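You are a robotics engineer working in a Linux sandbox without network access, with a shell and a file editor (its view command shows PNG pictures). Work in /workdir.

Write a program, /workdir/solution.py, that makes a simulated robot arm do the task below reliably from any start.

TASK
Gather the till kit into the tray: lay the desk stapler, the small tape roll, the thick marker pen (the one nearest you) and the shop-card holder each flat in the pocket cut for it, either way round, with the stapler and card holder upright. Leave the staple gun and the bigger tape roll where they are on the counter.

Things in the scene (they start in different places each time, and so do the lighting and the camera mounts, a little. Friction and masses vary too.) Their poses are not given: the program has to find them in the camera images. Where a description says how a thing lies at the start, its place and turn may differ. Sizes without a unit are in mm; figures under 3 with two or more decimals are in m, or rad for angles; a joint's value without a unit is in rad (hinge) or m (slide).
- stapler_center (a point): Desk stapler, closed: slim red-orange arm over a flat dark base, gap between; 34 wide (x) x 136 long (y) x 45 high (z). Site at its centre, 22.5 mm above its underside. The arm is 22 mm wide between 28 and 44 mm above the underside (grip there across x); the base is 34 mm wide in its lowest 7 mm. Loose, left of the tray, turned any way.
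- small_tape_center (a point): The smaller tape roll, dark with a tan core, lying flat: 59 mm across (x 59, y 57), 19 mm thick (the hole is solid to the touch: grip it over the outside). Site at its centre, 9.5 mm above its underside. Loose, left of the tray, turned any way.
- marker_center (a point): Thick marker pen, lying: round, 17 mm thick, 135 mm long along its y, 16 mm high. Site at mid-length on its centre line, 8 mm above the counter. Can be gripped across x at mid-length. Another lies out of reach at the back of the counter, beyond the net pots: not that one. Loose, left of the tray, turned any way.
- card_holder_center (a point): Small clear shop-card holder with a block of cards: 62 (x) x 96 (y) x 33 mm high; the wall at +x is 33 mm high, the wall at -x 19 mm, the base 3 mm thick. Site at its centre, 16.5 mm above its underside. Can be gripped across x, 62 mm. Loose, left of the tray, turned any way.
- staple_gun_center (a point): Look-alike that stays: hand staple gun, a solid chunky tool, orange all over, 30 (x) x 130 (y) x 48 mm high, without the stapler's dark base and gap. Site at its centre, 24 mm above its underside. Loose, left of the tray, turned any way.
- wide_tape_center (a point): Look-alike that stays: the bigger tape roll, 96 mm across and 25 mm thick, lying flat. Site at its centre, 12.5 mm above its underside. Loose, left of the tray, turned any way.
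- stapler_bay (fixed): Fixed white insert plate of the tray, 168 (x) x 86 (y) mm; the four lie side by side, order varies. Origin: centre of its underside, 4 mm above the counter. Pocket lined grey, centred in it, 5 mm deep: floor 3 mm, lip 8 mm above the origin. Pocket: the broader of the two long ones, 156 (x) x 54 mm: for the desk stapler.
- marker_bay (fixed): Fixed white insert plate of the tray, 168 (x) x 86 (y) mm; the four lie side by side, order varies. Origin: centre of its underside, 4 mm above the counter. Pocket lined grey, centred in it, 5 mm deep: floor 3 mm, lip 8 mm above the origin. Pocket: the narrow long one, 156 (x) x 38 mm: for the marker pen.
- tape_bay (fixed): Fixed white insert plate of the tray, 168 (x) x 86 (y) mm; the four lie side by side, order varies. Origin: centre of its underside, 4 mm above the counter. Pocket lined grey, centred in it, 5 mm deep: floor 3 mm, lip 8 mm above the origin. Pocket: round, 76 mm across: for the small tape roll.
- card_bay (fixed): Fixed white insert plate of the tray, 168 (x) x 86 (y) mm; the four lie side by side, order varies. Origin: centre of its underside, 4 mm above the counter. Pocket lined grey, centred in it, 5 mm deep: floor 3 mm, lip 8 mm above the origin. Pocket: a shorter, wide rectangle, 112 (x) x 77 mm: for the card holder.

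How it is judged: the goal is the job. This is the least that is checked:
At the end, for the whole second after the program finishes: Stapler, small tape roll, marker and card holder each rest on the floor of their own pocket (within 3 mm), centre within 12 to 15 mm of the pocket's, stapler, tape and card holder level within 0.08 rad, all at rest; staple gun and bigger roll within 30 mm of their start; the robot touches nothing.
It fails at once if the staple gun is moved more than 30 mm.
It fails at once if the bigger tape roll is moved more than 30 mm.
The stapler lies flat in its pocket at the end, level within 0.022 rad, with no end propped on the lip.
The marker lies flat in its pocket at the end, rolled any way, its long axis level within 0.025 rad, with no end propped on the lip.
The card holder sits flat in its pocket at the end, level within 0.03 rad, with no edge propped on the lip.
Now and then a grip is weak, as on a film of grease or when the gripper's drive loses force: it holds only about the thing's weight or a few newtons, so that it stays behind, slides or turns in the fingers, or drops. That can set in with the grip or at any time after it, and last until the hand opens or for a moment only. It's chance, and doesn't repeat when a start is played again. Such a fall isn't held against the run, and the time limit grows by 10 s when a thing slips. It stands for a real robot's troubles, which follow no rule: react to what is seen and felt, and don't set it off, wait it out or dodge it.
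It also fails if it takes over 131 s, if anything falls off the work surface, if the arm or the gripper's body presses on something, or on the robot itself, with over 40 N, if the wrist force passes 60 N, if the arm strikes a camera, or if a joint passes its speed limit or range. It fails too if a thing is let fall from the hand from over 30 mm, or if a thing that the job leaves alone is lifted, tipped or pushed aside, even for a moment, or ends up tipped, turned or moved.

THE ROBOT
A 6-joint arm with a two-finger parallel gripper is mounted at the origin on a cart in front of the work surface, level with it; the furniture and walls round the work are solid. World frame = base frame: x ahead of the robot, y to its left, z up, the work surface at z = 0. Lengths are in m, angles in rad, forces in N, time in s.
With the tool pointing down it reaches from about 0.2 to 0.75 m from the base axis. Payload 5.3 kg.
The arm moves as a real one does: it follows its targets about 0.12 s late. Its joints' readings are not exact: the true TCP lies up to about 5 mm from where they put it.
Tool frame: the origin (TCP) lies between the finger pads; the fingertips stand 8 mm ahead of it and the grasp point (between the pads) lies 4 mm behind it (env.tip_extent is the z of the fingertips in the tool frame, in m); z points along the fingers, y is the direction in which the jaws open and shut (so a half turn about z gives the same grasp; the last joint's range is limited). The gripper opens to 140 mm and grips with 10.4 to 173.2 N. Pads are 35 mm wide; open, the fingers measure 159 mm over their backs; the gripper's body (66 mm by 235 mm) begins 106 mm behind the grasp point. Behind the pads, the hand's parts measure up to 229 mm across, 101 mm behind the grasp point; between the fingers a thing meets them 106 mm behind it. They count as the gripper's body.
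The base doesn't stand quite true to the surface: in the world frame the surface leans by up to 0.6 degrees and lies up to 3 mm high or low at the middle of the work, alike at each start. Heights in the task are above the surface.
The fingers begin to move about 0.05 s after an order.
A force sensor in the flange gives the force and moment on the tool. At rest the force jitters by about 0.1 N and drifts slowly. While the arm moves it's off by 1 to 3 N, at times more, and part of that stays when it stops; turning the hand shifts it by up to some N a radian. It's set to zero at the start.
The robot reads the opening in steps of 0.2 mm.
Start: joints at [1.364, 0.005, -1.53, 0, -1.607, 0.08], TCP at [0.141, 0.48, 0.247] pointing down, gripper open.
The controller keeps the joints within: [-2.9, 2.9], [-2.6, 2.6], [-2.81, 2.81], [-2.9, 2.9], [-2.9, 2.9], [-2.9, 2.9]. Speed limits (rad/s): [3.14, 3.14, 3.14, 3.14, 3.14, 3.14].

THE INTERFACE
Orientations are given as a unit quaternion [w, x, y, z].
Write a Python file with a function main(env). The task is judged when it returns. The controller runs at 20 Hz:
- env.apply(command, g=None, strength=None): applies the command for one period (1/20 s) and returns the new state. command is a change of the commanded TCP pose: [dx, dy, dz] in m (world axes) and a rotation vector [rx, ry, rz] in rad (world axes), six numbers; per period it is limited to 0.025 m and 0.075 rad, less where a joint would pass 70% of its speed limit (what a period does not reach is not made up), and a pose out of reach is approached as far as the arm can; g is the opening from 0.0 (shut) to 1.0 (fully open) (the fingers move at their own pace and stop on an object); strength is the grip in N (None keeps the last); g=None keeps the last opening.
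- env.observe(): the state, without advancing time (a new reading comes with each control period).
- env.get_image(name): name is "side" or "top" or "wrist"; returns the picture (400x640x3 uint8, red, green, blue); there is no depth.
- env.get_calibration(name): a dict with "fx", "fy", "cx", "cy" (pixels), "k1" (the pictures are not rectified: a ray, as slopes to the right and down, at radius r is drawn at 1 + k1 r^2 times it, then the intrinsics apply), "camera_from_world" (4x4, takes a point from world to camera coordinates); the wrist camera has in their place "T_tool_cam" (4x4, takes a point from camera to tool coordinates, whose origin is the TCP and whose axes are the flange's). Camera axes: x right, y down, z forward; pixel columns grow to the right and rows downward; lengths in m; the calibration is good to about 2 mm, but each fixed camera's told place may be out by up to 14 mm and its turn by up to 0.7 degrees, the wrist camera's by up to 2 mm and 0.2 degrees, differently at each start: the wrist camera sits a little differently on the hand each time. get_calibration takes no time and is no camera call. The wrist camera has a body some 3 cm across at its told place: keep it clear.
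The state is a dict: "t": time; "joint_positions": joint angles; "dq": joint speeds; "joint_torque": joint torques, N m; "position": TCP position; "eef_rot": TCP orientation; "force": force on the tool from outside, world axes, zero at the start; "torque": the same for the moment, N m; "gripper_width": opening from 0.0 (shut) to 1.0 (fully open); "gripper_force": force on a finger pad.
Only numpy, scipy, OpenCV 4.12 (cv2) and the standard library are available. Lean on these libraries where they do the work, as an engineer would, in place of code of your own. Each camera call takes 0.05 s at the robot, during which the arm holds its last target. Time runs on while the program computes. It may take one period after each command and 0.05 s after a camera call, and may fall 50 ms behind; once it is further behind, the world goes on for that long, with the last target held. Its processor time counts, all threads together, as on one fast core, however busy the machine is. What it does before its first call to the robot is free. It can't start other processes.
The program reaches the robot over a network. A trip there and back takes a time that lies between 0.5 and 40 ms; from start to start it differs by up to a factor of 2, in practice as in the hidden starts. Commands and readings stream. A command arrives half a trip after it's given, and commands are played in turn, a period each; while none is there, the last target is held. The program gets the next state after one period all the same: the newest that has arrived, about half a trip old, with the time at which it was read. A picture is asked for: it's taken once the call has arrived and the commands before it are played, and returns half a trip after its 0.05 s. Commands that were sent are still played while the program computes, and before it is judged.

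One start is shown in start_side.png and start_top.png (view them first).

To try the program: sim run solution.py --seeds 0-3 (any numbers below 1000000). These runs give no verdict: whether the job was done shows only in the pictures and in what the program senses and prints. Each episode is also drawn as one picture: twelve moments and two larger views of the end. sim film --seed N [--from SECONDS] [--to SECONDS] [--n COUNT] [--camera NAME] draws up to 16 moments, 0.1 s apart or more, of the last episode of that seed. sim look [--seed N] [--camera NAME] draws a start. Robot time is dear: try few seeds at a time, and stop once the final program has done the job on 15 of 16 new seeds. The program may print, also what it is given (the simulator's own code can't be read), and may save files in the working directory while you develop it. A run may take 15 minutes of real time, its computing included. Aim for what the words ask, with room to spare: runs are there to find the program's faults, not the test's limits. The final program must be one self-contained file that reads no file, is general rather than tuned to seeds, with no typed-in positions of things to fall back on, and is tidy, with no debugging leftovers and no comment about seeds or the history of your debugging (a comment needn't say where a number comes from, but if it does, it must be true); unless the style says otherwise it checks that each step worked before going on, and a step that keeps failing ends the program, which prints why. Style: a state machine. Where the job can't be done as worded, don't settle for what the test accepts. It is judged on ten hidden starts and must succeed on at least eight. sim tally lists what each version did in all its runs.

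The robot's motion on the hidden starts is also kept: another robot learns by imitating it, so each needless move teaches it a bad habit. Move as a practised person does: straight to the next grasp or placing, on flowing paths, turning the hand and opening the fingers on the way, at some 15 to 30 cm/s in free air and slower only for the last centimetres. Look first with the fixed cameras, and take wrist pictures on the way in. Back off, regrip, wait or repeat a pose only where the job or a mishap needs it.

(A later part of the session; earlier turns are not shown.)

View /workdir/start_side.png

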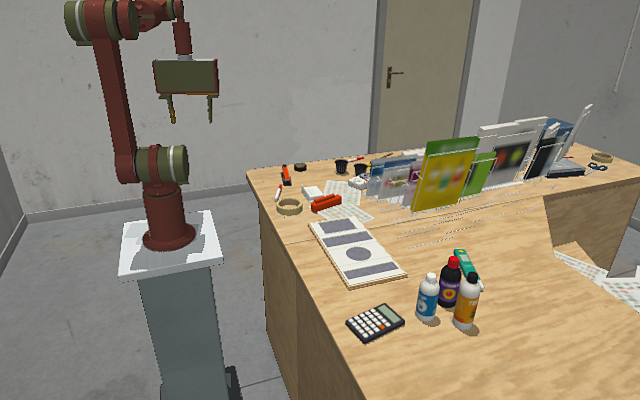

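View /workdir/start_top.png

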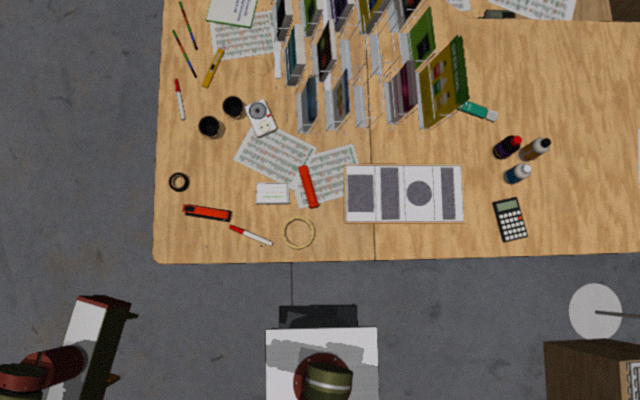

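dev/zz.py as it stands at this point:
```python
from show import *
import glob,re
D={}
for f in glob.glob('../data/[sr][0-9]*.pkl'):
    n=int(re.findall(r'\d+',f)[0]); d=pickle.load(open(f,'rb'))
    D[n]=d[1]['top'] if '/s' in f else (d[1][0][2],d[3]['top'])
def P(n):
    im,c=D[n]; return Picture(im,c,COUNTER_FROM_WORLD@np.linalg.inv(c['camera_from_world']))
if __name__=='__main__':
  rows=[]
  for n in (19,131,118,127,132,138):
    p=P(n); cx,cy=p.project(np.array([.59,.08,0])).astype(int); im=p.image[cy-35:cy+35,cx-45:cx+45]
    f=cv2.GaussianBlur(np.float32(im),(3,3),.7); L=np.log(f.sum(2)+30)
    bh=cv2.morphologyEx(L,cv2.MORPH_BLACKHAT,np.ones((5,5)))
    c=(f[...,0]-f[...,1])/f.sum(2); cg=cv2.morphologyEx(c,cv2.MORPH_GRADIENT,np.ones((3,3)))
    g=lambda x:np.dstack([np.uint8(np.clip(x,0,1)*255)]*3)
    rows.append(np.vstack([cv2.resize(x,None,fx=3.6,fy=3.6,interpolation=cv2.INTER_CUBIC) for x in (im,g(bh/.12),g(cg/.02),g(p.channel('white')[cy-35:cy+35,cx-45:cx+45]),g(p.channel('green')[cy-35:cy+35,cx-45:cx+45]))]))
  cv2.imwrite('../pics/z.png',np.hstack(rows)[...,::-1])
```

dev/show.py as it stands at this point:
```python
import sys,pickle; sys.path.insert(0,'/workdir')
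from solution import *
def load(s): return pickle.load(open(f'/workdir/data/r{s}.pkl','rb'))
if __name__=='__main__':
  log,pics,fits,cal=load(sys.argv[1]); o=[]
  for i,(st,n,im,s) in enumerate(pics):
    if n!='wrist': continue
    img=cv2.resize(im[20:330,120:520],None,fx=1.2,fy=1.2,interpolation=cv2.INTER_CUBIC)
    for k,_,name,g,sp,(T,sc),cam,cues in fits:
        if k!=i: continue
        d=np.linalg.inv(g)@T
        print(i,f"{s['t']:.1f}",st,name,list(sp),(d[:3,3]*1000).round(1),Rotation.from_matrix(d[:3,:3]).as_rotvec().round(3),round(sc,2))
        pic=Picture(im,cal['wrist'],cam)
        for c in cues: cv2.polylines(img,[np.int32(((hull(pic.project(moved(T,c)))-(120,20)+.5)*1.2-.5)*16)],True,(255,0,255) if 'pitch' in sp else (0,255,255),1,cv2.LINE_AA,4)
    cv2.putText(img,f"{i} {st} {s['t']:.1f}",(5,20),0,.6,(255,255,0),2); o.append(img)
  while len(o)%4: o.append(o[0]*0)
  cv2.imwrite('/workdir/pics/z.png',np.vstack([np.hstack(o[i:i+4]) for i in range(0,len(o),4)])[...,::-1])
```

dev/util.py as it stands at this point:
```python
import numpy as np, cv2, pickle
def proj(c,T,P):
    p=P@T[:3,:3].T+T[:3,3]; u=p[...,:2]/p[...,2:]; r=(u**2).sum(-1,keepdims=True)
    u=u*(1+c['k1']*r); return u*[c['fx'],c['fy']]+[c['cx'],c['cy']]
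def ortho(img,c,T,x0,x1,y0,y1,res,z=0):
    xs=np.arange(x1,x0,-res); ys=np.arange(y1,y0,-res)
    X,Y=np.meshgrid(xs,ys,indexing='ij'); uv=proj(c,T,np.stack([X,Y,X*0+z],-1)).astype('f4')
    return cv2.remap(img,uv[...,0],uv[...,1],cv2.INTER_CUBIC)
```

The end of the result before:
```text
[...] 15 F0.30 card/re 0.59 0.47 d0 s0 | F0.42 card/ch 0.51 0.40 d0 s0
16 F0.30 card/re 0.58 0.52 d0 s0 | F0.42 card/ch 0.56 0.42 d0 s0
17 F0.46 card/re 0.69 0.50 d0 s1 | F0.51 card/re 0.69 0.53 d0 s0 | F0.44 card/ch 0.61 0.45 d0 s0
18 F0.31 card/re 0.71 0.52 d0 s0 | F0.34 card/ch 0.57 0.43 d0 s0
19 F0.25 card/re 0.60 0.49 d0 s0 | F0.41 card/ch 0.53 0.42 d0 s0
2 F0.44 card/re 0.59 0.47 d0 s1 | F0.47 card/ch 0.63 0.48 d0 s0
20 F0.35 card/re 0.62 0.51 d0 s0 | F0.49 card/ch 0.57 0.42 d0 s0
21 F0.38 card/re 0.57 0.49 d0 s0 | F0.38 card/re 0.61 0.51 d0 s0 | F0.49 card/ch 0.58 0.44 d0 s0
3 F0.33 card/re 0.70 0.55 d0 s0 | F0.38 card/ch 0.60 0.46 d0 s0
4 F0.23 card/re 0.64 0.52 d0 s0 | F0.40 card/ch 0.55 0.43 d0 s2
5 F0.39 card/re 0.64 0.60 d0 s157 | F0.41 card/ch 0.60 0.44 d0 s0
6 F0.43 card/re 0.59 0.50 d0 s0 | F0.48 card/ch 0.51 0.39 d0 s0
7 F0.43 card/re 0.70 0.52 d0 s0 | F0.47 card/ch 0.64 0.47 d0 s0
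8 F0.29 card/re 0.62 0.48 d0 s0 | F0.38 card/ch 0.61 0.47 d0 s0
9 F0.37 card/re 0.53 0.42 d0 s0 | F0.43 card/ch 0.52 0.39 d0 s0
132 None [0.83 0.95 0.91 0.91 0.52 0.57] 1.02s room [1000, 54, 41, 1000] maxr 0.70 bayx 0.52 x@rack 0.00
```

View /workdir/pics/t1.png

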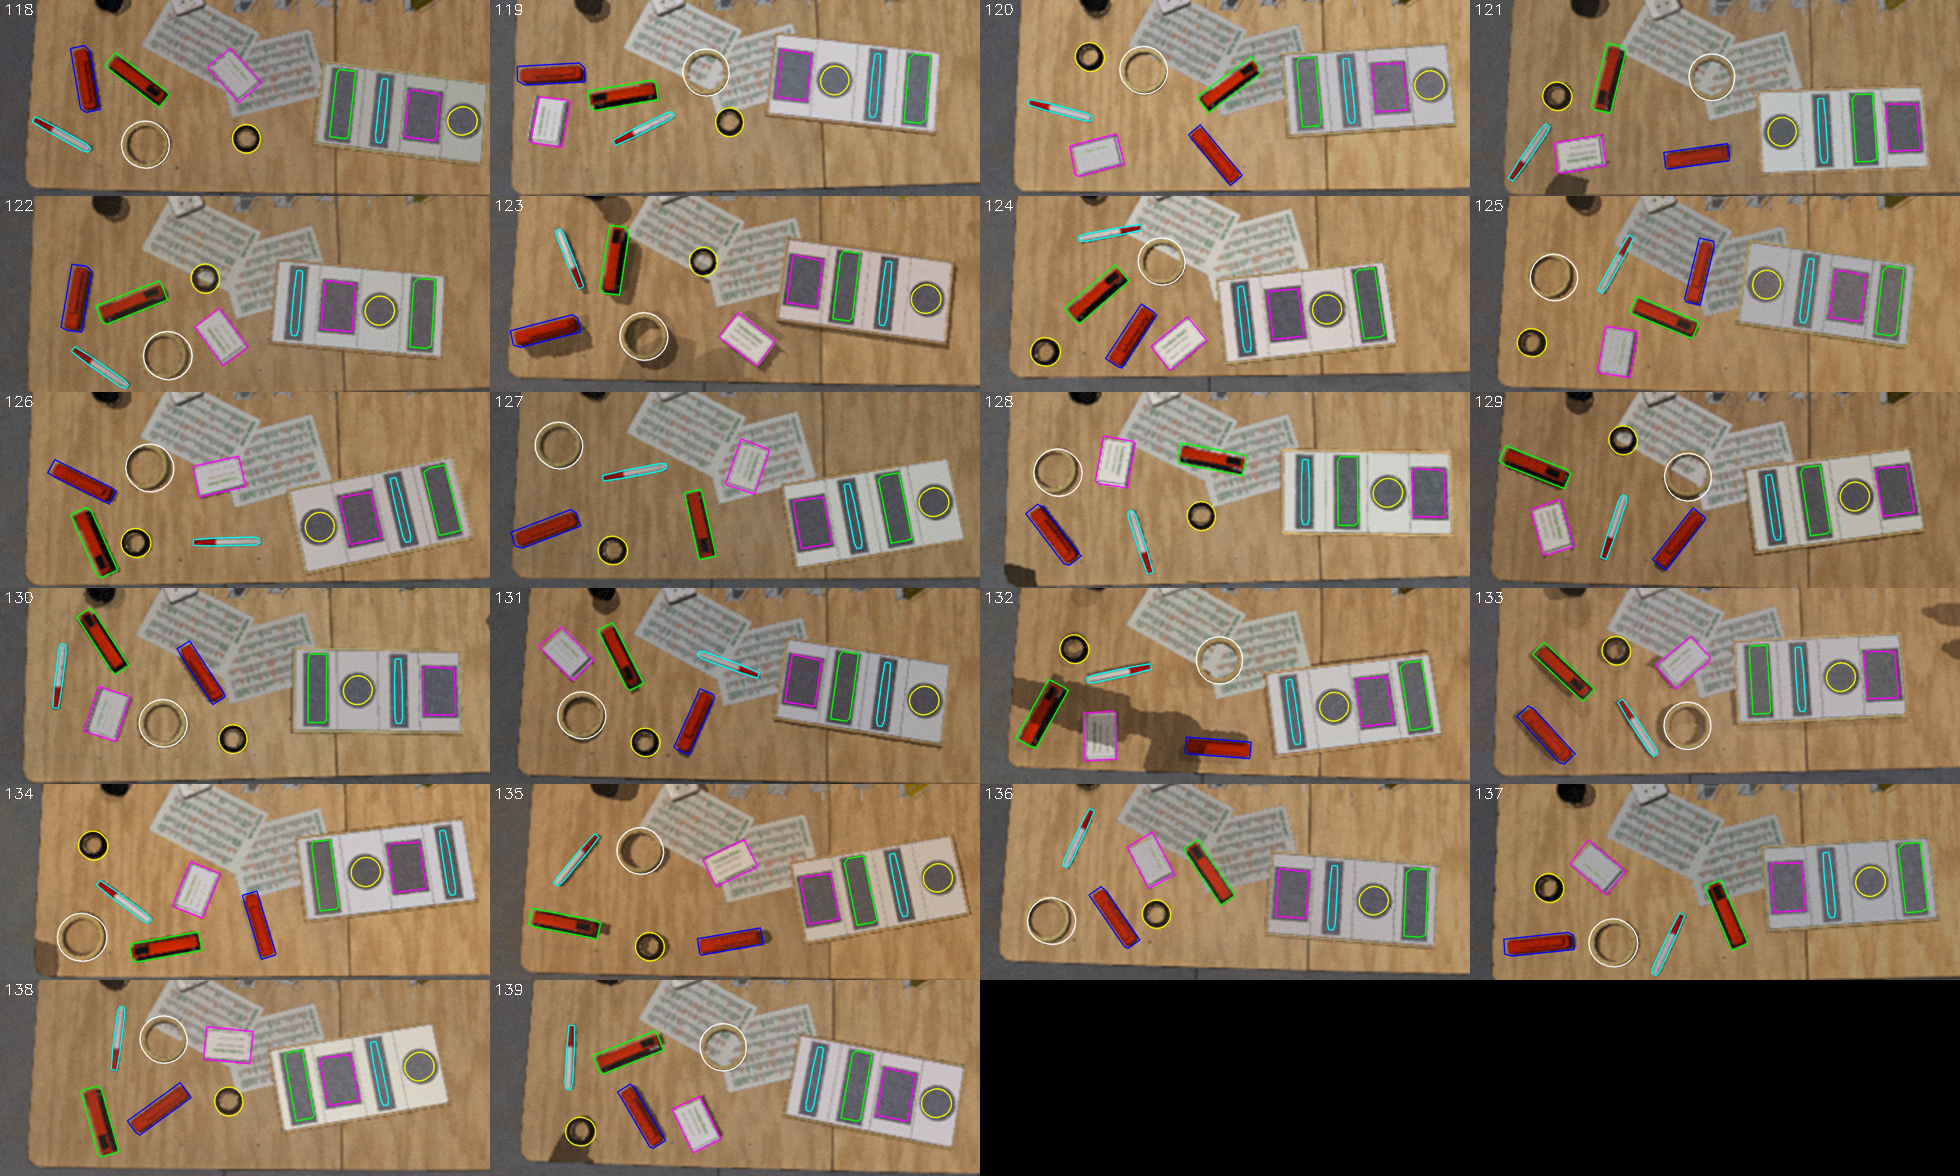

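```bash
cd /workdir/dev; cat > wt.py <<'E'
from zz import *
o=[]
for n in sorted(D):
    p=P(n); j=Job(None); j.read_top_picture(p); t=j.things[-1]; c=p.project(t.pose[:3,3]).astype(int); off=c-26
    img=cv2.resize(p.image[off[1]:off[1]+52,off[0]:off[0]+52],None,fx=3.5,fy=3.5,interpolation=cv2.INTER_CUBIC)
    cv2.polylines(img,[np.int32(((hull(p.project(t.body))-off+.5)*3.5-.5)*16)],True,(0,255,255),1,cv2.LINE_AA,4); o.append(img)
o=o[:60]
cv2.imwrite('../pics/z.png',np.vstack([np.hstack(o[i:i+10]) for i in range(0,60,10)])[...,::-1])
E
python3 wt.py
```

View /workdir/pics/z.png

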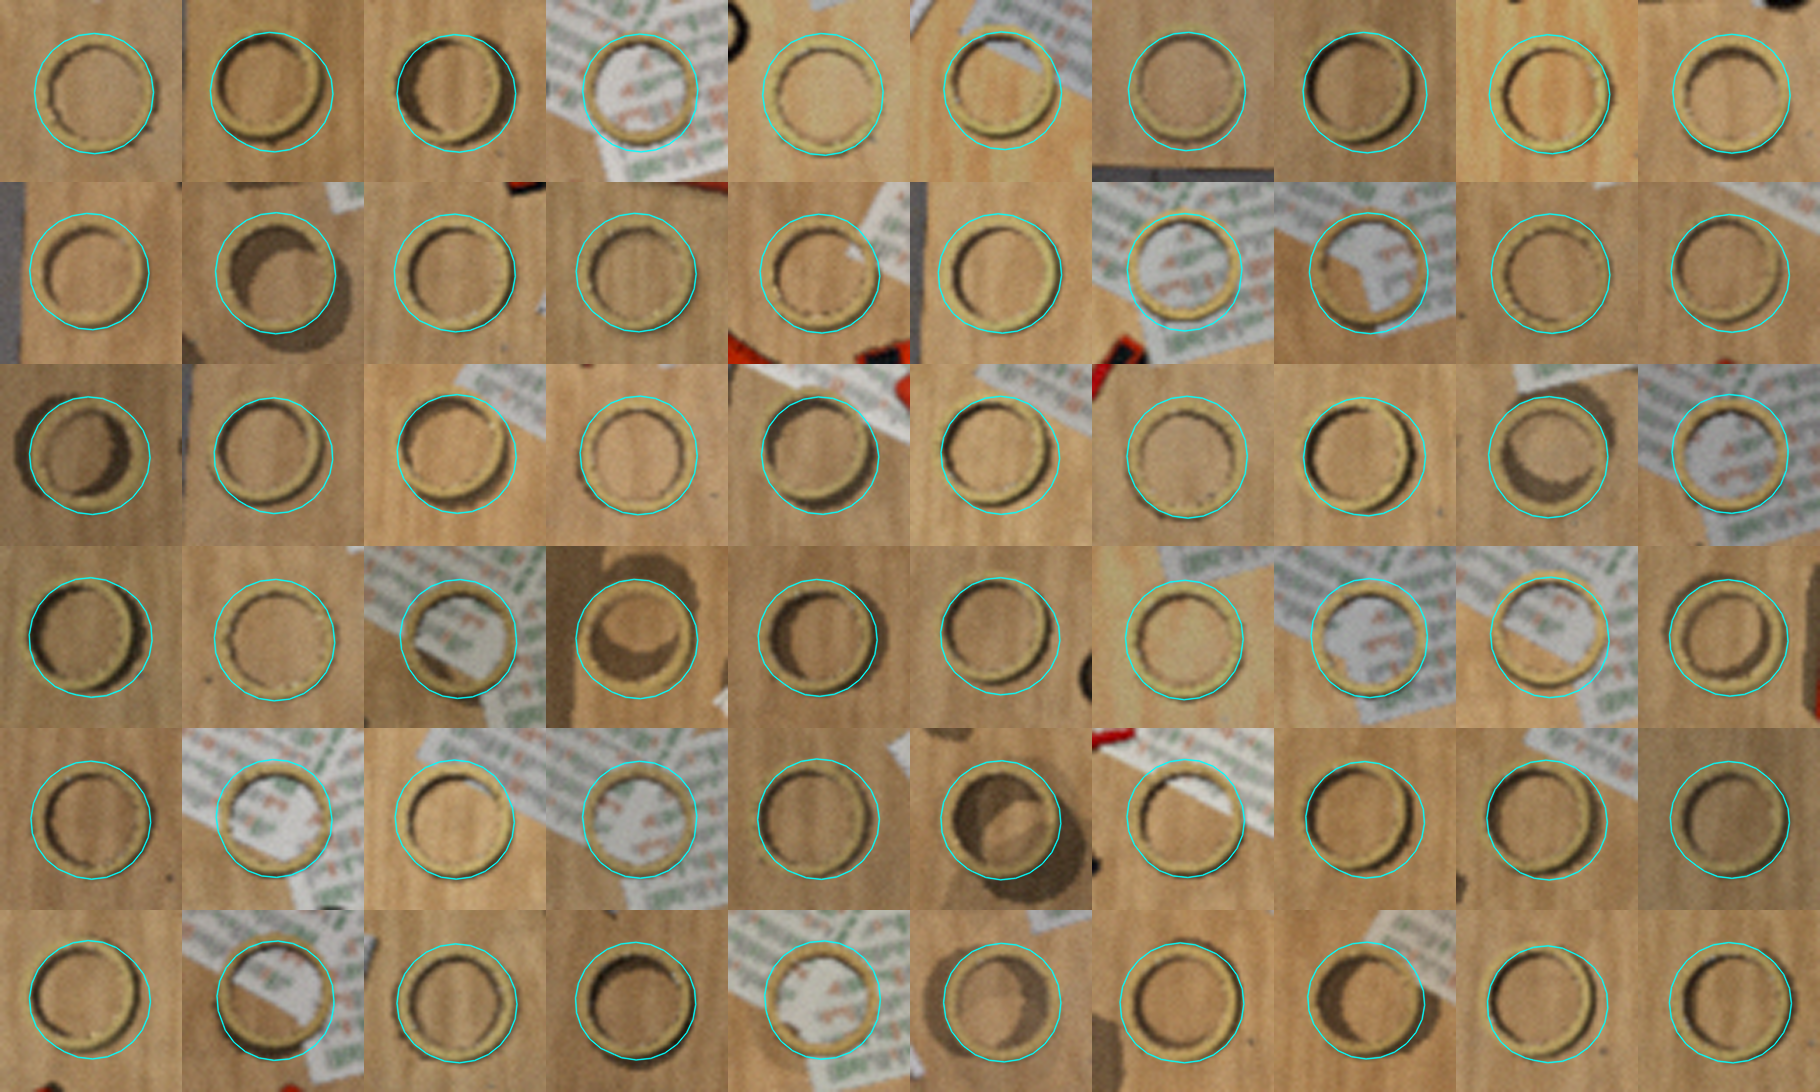

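```bash
cd /workdir/dev; cat > rk.py <<'E'
from show import *
from util import ortho
st,d=pickle.load(open('../data/s3.pkl','rb')); im,c=d['side']; p=Picture(im,c,np.linalg.inv(c['camera_from_world']))
img=cv2.resize(im[110:290,300:540],None,fx=4,fy=4,interpolation=cv2.INTER_CUBIC)
for y in(.05,-.13,-.34):
  for z in(0,.1,.2):
    q=(p.project(np.array([.73,y,z]))-(300,110))*4; cv2.circle(img,np.int32(q),4,(255,0,255),-1)
log,pics,fits,cal=load(19); o=[img]
for f in fits:
    if f[1]=='reach' and f[2]=='marker': a=ortho(pics[f[0]][2],cal['wrist'],np.linalg.inv(f[6]),.5,.86,-.2,.28,.0005)[:720]; cv2.line(a,(0,260),(960,260),(255,0,255)); cv2.line(a,(460,0),(460,720),(255,0,255)); o.append(a); break
cv2.imwrite('../pics/z.png',np.hstack(o)[...,::-1])
for sd in range(22):
    log,*_=load(sd); m=0
    for l in log:
        T=pose(*l[3]['position']); T[:3,:3]=Rotation.from_quat(l[3]['eef_rot'],scalar_first=True).as_matrix()
        P=moved(T,np.vstack([box((-33,33),(-118,0,118),(-110,)),box((114,),(8,38),(-200,))])); P=P[P[:,1]<.07]
        if len(P) and P[:,0].max()>m: m=P[:,0].max(); w=P[P[:,0].argmax()]
    print(sd,w.round(3),end='; ')
E
python3 rk.py
```

View /workdir/pics/z.png

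```text
0 [0.685 0.022 0.246]; 1 [0.707 0.029 0.161]; 2 [0.683 0.066 0.198]; 3 [0.693 0.069 0.174]; 4 [0.701 0.069 0.186]; 5 [0.722 0.069 0.321]; 6 [0.708 0.068 0.254]; 7 [0.669 0.06  0.229]; 8 [0.69  0.012 0.165]; 9 [0.73  0.07  0.231]; 10 [0.672 0.064 0.272]; 11 [0.689 0.064 0.287]; 12 [0.685 0.057 0.215]; 13 [ 0.645 -0.151  0.225]; 14 [ 0.661 -0.279  0.241]; 15 [0.693 0.065 0.189]; 16 [0.707 0.061 0.335]; 17 [ 0.671 -0.144  0.236]; 18 [0.702 0.069 0.2  ]; 19 [0.729 0.036 0.124]; 20 [0.675 0.06  0.217]; 21 [0.701 0.037 0.314];
```

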